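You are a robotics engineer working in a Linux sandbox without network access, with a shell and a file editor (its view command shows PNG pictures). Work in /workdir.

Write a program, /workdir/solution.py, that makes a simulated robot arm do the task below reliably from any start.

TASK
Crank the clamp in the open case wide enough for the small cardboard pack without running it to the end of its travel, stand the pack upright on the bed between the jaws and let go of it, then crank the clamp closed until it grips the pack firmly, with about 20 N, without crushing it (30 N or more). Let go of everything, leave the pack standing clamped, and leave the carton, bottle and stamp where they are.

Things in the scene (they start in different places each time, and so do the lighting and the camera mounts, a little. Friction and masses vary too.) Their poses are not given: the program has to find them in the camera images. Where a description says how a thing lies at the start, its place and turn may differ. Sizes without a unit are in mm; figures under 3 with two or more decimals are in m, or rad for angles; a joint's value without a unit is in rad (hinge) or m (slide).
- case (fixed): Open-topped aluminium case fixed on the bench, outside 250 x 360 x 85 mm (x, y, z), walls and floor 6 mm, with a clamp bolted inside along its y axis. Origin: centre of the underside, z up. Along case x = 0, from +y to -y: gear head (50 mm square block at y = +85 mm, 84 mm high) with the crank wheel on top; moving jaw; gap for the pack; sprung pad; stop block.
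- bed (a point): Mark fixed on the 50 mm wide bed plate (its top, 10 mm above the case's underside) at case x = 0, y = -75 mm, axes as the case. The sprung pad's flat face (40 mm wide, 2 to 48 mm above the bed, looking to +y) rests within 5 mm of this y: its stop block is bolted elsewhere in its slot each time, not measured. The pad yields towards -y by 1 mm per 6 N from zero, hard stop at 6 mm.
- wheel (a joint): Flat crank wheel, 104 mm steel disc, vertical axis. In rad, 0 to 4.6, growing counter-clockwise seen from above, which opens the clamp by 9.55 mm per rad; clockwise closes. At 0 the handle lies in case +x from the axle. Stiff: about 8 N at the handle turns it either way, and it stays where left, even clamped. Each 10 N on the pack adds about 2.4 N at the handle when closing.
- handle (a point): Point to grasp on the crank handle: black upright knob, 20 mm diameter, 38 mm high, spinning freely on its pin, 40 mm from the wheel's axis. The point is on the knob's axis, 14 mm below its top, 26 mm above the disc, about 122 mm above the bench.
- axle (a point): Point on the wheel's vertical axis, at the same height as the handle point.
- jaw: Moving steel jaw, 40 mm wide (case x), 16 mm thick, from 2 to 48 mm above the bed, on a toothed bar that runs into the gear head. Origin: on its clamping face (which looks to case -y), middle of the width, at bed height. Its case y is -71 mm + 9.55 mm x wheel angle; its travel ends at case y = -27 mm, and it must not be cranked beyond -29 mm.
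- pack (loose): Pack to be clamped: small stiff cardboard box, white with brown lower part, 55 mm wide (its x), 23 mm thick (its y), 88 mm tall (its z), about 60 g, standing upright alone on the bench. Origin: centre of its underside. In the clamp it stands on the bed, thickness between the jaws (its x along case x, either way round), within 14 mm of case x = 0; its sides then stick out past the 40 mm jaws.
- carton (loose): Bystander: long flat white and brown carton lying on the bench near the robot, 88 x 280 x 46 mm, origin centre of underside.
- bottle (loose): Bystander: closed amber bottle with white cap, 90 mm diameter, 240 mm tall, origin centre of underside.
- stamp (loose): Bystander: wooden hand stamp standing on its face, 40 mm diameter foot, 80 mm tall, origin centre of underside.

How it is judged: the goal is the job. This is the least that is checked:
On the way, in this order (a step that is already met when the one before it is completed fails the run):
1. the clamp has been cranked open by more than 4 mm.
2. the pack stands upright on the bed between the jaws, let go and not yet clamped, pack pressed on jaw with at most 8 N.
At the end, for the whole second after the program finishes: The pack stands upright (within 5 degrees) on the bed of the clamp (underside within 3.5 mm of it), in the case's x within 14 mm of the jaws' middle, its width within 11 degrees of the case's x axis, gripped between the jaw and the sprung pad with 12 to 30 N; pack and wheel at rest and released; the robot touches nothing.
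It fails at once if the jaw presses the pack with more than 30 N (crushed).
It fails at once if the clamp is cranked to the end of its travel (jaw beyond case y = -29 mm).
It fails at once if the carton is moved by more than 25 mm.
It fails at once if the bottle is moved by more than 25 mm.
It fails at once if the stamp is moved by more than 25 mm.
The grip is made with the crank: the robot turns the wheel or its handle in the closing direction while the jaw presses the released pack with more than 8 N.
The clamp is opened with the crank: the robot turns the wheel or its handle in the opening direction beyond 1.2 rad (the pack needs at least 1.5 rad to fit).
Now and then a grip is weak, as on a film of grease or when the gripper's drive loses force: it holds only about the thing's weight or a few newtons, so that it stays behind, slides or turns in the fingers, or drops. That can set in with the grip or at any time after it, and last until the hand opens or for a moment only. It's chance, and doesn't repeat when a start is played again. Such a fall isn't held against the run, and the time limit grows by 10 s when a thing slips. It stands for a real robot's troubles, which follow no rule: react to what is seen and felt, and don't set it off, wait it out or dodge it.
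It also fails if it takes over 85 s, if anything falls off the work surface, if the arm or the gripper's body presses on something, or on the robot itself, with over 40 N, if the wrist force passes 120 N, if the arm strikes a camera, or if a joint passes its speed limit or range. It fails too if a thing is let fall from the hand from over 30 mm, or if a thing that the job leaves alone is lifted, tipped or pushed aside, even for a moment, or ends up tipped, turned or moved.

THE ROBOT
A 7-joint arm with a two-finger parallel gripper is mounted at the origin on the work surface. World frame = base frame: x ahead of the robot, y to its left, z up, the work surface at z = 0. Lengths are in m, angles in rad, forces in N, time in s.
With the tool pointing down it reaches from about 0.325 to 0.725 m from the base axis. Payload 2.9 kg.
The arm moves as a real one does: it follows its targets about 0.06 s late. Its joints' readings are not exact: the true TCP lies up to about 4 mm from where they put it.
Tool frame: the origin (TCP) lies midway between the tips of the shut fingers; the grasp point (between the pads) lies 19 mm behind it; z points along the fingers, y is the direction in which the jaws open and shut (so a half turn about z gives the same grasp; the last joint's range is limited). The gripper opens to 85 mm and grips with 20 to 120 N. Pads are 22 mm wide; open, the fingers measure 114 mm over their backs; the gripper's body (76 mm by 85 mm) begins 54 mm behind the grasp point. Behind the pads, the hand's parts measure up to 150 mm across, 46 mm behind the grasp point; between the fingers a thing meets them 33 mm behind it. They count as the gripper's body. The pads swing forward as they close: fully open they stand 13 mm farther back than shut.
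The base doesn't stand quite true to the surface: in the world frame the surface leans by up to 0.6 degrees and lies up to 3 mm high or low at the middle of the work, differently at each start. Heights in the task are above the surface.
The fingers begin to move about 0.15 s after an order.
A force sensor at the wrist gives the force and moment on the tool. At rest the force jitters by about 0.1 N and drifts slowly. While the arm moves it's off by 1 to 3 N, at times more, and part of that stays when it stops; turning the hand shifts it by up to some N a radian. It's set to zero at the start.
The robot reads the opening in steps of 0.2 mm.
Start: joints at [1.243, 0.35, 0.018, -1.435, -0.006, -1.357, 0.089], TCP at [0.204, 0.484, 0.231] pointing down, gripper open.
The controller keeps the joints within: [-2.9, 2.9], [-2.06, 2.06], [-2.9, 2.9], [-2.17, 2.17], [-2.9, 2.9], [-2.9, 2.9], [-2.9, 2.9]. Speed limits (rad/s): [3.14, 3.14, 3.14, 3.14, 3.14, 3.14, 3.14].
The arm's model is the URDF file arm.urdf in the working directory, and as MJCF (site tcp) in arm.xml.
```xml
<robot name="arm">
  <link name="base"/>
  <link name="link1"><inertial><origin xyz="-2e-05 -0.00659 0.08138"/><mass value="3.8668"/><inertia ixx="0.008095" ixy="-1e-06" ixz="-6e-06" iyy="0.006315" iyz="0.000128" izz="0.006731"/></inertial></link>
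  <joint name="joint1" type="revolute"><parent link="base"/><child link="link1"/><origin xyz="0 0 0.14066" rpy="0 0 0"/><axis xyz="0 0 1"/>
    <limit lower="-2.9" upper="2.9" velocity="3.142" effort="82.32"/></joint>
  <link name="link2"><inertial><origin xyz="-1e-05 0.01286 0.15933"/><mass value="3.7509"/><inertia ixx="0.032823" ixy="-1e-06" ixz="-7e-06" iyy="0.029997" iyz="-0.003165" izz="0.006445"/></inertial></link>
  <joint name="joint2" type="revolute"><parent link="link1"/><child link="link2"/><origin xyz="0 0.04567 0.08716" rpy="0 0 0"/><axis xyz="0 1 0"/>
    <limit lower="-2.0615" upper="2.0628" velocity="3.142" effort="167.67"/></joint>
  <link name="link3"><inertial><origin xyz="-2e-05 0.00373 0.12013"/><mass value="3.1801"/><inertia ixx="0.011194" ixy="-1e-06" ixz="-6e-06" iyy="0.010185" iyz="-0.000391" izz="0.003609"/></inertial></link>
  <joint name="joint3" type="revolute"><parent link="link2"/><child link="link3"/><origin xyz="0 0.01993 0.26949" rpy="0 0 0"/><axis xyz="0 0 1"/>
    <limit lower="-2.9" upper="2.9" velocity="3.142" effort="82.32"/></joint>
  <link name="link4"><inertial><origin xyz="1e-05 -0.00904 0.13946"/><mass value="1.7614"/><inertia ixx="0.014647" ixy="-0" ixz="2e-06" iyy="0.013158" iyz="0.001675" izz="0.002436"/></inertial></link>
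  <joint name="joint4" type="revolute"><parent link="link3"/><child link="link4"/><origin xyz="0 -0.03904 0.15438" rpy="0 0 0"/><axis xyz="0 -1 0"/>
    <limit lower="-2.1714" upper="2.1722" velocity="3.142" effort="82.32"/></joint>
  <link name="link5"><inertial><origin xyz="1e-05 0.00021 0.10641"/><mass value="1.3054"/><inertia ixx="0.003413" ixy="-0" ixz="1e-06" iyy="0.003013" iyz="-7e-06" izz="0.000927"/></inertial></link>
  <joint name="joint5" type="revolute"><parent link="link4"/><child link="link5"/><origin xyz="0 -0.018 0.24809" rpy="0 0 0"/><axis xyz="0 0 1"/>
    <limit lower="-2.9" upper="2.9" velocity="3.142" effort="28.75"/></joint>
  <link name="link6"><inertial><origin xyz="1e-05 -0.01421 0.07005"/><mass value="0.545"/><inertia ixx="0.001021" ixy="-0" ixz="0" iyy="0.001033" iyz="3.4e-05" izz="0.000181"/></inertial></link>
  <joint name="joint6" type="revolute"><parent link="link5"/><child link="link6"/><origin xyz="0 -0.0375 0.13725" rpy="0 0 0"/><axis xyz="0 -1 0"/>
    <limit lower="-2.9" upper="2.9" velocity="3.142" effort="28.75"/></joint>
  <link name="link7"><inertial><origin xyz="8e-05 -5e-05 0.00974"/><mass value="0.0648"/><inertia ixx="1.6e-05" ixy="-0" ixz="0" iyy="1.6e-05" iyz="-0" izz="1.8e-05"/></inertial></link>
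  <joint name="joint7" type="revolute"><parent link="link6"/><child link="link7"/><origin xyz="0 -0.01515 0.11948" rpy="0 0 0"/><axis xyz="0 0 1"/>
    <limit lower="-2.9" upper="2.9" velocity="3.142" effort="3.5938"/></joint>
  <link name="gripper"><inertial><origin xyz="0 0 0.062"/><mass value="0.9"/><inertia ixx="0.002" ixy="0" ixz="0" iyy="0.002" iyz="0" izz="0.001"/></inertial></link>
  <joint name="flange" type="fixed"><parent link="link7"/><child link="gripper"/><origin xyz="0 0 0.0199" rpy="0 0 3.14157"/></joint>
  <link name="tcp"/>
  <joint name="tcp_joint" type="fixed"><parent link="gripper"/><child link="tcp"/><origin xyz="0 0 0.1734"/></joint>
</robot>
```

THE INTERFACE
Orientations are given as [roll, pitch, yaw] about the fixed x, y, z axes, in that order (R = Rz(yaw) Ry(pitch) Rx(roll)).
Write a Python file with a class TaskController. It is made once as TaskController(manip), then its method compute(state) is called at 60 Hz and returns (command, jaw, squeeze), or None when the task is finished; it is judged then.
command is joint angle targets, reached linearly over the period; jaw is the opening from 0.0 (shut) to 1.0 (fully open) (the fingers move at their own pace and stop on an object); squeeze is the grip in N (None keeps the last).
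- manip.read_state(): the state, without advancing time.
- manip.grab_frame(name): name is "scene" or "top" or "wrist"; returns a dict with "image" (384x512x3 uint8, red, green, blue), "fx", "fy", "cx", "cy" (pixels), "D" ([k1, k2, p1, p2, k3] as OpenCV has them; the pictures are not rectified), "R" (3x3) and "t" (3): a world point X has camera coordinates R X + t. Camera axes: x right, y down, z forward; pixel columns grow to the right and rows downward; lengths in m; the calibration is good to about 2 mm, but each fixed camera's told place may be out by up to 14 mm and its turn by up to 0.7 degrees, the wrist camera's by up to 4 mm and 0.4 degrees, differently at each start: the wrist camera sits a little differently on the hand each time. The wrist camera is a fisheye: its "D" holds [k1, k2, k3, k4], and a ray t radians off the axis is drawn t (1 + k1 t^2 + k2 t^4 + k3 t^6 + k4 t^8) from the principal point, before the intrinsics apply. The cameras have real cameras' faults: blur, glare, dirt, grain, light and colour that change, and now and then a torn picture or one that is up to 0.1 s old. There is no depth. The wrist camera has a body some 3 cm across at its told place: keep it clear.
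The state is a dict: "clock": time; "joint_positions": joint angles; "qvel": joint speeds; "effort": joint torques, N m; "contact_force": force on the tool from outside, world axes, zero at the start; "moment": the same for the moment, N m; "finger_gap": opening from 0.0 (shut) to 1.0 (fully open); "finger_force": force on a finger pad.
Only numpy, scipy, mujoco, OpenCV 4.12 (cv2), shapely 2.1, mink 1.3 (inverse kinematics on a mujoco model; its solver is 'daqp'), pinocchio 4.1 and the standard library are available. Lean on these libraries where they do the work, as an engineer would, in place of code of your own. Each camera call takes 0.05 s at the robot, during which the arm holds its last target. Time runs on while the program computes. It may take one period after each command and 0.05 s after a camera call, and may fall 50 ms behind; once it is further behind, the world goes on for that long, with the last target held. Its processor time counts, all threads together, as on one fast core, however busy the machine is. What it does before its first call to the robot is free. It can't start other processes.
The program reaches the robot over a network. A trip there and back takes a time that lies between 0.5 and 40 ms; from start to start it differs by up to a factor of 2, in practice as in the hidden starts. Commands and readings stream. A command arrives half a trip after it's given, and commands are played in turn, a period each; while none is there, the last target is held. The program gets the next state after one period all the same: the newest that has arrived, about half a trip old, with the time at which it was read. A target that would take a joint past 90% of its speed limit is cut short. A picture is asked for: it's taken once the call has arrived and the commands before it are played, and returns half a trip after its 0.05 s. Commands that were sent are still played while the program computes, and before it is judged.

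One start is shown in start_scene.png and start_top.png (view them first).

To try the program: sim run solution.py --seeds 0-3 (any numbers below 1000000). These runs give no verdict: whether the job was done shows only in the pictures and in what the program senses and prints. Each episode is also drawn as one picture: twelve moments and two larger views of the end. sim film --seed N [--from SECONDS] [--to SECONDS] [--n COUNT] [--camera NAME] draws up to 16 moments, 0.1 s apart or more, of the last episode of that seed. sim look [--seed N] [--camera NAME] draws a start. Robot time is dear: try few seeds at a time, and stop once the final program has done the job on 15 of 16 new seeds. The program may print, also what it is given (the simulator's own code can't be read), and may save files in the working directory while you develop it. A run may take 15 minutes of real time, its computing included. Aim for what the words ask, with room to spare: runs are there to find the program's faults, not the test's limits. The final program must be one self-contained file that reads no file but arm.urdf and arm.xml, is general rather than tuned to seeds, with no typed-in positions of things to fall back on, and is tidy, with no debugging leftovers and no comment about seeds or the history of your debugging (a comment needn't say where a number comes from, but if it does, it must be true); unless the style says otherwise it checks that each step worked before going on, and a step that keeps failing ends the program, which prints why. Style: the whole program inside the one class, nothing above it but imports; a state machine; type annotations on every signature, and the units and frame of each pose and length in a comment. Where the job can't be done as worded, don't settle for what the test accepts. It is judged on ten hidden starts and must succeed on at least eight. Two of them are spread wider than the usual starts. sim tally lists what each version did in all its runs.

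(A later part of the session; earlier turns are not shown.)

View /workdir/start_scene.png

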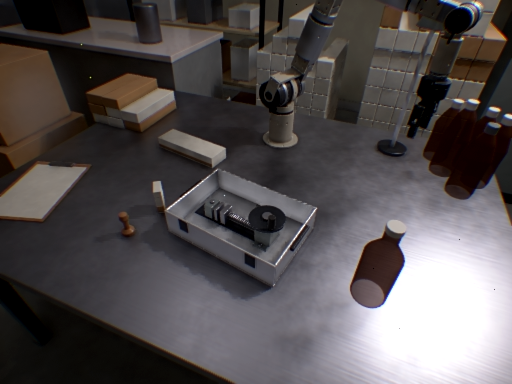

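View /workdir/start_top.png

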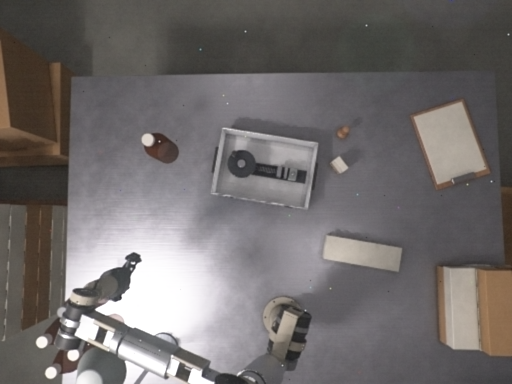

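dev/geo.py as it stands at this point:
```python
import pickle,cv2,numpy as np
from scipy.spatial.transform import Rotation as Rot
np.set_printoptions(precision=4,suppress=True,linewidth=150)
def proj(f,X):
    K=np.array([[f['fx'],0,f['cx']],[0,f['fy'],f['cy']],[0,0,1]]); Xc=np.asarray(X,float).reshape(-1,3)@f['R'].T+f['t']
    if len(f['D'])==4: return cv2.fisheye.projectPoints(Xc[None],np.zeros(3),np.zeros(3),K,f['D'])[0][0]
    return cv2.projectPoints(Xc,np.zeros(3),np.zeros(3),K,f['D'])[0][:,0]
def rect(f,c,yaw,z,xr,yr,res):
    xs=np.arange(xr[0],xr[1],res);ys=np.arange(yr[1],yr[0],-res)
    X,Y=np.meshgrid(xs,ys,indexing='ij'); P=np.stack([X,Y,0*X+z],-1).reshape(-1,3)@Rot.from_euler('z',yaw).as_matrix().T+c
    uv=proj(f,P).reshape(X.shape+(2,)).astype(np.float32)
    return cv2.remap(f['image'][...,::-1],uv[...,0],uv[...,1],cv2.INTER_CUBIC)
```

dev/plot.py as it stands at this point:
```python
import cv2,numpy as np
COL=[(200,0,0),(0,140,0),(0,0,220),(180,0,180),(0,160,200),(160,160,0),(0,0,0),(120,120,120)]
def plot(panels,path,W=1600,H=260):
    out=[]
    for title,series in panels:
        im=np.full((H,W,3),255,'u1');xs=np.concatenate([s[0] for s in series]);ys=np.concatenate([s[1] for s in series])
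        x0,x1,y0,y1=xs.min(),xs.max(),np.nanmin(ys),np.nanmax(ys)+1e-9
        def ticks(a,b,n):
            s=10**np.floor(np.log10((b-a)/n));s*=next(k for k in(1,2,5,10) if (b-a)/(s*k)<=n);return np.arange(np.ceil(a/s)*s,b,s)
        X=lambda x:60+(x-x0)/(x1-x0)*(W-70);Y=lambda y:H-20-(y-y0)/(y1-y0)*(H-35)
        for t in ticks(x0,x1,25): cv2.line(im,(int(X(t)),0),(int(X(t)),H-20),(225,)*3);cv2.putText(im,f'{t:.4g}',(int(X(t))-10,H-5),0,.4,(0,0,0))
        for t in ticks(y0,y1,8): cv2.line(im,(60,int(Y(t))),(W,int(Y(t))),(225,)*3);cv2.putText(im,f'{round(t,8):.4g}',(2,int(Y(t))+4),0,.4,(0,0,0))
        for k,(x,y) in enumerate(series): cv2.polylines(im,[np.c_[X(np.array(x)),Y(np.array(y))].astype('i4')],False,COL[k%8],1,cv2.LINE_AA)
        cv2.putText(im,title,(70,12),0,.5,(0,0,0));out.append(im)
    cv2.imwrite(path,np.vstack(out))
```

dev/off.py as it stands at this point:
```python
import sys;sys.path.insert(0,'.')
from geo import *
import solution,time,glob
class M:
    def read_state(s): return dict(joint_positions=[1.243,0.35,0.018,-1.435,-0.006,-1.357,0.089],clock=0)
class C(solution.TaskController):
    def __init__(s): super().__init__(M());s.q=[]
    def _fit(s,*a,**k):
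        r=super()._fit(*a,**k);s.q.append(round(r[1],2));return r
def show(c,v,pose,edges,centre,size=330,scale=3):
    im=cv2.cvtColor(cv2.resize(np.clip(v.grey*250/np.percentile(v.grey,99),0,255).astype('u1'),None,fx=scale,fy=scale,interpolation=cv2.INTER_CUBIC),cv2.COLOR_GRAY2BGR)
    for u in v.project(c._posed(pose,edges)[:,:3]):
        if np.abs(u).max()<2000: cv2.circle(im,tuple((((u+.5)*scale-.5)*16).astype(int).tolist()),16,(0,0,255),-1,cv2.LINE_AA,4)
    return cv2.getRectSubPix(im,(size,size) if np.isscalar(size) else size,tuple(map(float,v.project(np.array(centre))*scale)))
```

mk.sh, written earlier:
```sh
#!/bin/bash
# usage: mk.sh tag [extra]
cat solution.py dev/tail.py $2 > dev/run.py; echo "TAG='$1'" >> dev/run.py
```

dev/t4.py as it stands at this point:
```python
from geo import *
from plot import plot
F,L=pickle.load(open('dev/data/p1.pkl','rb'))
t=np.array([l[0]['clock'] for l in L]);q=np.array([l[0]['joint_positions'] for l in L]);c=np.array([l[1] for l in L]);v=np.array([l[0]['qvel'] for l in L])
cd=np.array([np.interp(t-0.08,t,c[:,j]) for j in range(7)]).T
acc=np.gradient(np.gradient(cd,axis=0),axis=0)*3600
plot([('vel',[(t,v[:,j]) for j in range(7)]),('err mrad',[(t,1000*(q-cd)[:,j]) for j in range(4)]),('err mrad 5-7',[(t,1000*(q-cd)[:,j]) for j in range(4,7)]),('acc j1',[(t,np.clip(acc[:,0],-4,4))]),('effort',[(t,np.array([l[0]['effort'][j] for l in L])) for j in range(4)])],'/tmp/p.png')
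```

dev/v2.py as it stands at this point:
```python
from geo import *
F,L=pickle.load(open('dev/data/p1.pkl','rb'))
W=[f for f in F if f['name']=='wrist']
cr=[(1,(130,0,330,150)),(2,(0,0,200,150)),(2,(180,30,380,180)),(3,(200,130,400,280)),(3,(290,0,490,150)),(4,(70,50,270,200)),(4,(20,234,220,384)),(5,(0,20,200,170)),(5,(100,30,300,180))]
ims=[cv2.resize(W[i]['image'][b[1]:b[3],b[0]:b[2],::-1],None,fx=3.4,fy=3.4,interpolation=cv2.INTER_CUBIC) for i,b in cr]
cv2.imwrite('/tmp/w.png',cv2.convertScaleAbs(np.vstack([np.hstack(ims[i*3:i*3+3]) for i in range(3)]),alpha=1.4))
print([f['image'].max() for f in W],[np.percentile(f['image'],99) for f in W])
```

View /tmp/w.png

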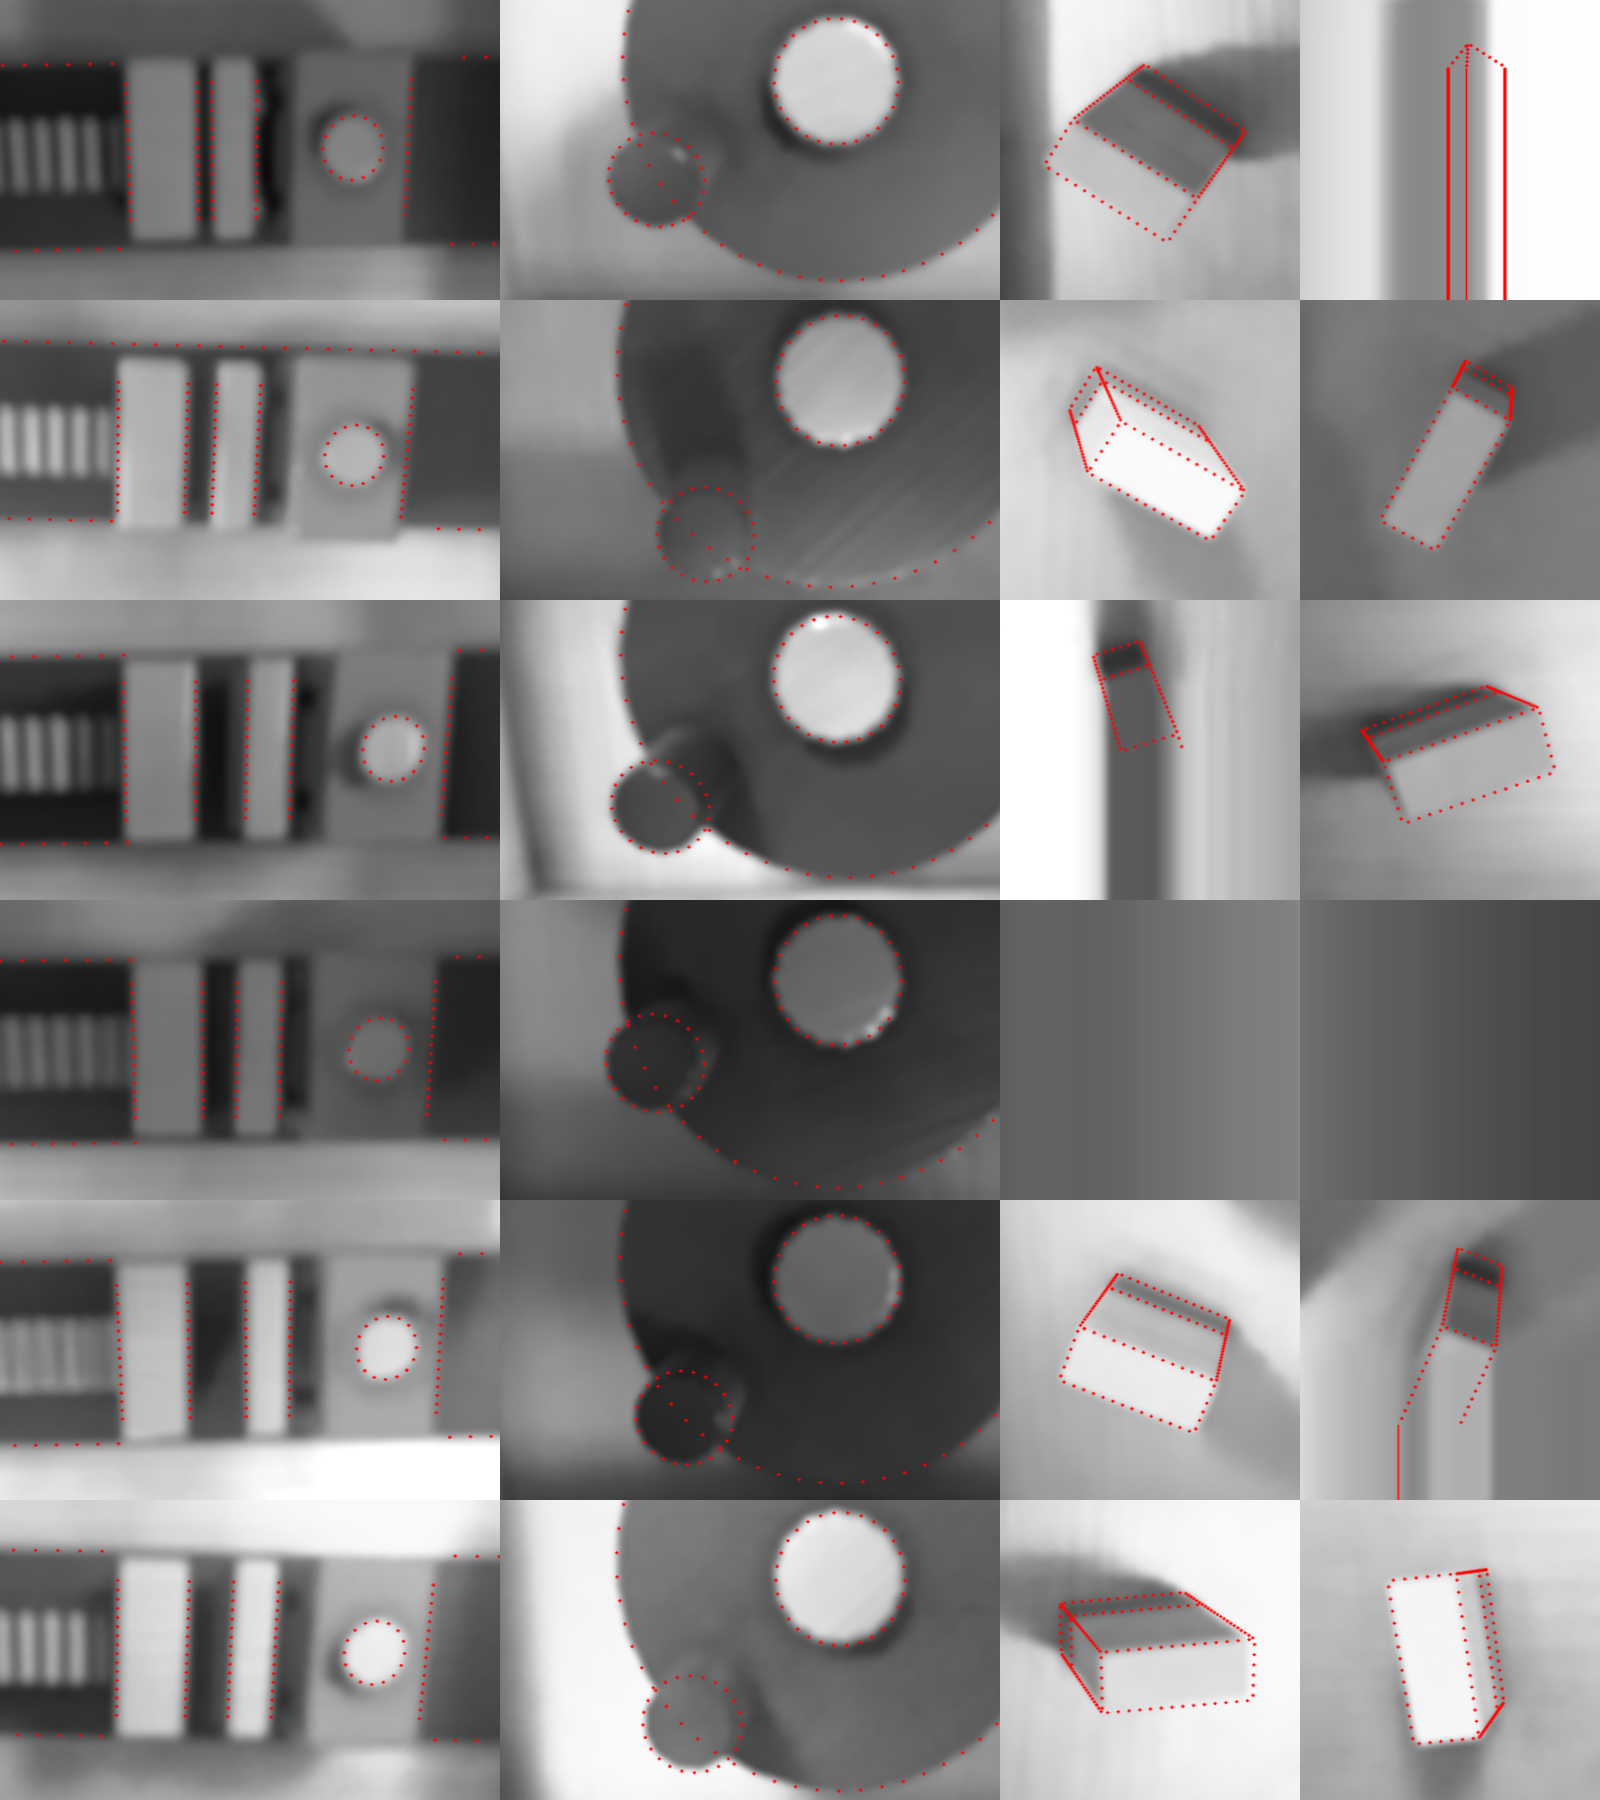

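```bash
cd /workdir; dev/mk.sh a; time sim run dev/run.py --seeds 0
```

```text
seed 0: ran (33.31 s, 0.65 s of it while the program computed)
  peaks (forces smoothed over 0.04 s; joint_speed as a share of its limit): {'wrist_N': 22.57, 'joint_speed': 0.78}
  printed:
      FIND_CASE 0.0-0.0 ang 0.000 jaw -71.00 (by ang -71.00) pad -75.00 p-b 32.40 gap 4.00 q []
      SURVEY_CLAMP 0.0-6.7 ang 0.830 jaw -63.38 (by ang -63.07) pad -71.21 p-b 32.00 gap 7.83 q [0.86, 0.85]
        case [ 0.5905  0.1037 -0.0008  0.0064  0.0056 -0.3286] mount [-0.0015 -0.002  -0.0011 -0.0009 -0.0057  0.0028]
      OPEN_CLAMP 6.7-14.7 ang 3.850 jaw -63.38 (by ang -34.23) pad -71.21 p-b 32.00 gap 7.83 q [0.84, 0.59]
      CHECK_OPENING 14.7-16.7 ang 3.850 jaw -35.67 (by ang -34.23) pad -71.44 p-b 32.03 gap 35.77 q [0.75, 0.96]
      FIND_PACK 16.7-20.7 ang 3.850 jaw -35.67 (by ang -34.23) pad -71.44 p-b 32.03 gap 35.77 q [0.96, 0.95, 0.45]
        pack [ 6.2330e-01 -1.8430e-01  1.6000e-03  0.0000e+00  0.0000e+00  2.0336e+00]
    20.7 s, FIND_PACK: no pack where it was expected
      FIND_PACK 20.7-25.2 ang 3.850 jaw -35.67 (by ang -34.23) pad -71.44 p-b 32.03 gap 35.77 q [0.14]
        pack [ 1.705e-01 -6.044e-01 -1.000e-04  0.000e+00  0.000e+00  4.100e-03]
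    25.2 s, FIND_PACK: no pack where it was expected
      FIND_PACK 25.2-28.6 ang 3.850 jaw -35.67 (by ang -34.23) pad -71.44 p-b 32.03 gap 35.77 q [0.26]
        pack [ 0.1749 -0.7056 -0.0036  0.      0.      1.5885]
    28.6 s, FIND_PACK: no pack where it was expected
      FIND_PACK 28.6-31.7 ang 3.850 jaw -35.67 (by ang -34.23) pad -71.44 p-b 32.03 gap 35.77 q [0.14]
        pack [ 1.8130e-01 -6.5110e-01  2.0000e-04  0.0000e+00  0.0000e+00  1.5843e+00]
    31.7 s, FIND_PACK: no pack where it was expected
    Giving up: FIND_PACK failed 4 times.
      saved dev/data/r_a_0.59_0.10.pkl
seed 0 drawn, picture: /workdir/pics/film_8_0.png
1 run

real	1m16.745s
user	0m0.046s
sys	0m0.016s
```

```bash
cd /workdir; cat > dev/pl.py <<'EOF'
import sys
from geo import *
from plot import plot
import mujoco
m=mujoco.MjModel.from_xml_path('arm.xml');d=mujoco.MjData(m)
def fk(q):
    d.qpos[:]=q;mujoco.mj_kinematics(m,d);return d.site_xpos[0].copy()
def load(p,t0=0,t1=999):
    R,L=pickle.load(open(p,'rb'));L=[l for l in L if t0<=l[0]['clock']<=t1]
    g=lambda k:np.array([l[0][k] for l in L])
    D=dict(t=g('clock'),F=g('contact_force'),gap=g('finger_gap')*85,ff=g('finger_force'),P=np.array([fk(l[0]['joint_positions']) for l in L]),H=np.array([l[1] for l in L]),cl=np.array([l[5] for l in L]),M=g('moment'),st=np.array([l[4] for l in L]))
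    cl=D['cl'][len(L)//2];T=Rot.from_euler('xyz',cl[3:6]).as_matrix()
    loc=lambda P:(P-cl[:3])@T-[0,.085,0]
    D['pl'],D['hl'],D['Fl']=loc(D['P']),loc(D['H'][:,:3]),D['F']@T
    a=np.arctan2(D['pl'][:,1],D['pl'][:,0]);D['a']=(a+1)%(2*np.pi)-1;D['ah']=(np.arctan2(D['hl'][:,1],D['hl'][:,0])+1)%(2*np.pi)-1
    D['Ft']=-D['Fl'][:,0]*np.sin(a)+D['Fl'][:,1]*np.cos(a);D['Fr']=D['Fl'][:,0]*np.cos(a)+D['Fl'][:,1]*np.sin(a)
    return D
if __name__=='__main__':
    D=load(sys.argv[1],float(sys.argv[2]),float(sys.argv[3]));t=D['t']
    plot([('Ft Fr Fz',[(t,D['Ft']),(t,D['Fr']),(t,D['F'][:,2])]),('angle meas/cmd',[(t,D['a']),(t,D['ah'])]),('radius meas/cmd',[(t,np.clip(1e3*np.hypot(*D[k][:,:2].T),32,48)) for k in('pl','hl')]),('z',[(t,1e3*D[k][:,2]) for k in('pl','hl')]),('gap, finger force',[(t,D['gap']),(t,D['ff'])])],'/tmp/p.png')
EOF
python dev/pl.py dev/data/r_a_0.59_0.10.pkl 7.5 15
cat > dev/sh.py <<'EOF'
import sys
from off import *
R,L=pickle.load(open(sys.argv[1],'rb'));ims=[]
for i,r in enumerate(R):
    if len(sys.argv)>2 and not float(sys.argv[2])<=r['t']<=float(sys.argv[3]): continue
    im=r['frames'][len(r['frames'])//2]['image'][...,::-1];im=np.clip(im*(250/np.percentile(im,99)),0,255).astype('u1').copy();cv2.putText(im,f"{i} {r['state']} {r['t']:.1f}",(5,378),0,.5,(0,255,255));ims.append(im)
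ims+=[0*ims[0]]*(-len(ims)%4);cv2.imwrite('/tmp/w.png',np.vstack([np.hstack(ims[i:i+4]) for i in range(0,len(ims),4)]))
EOF
python dev/sh.py dev/data/r_a_0.59_0.10.pkl 0 26
```

View /tmp/p.png

View /tmp/w.png

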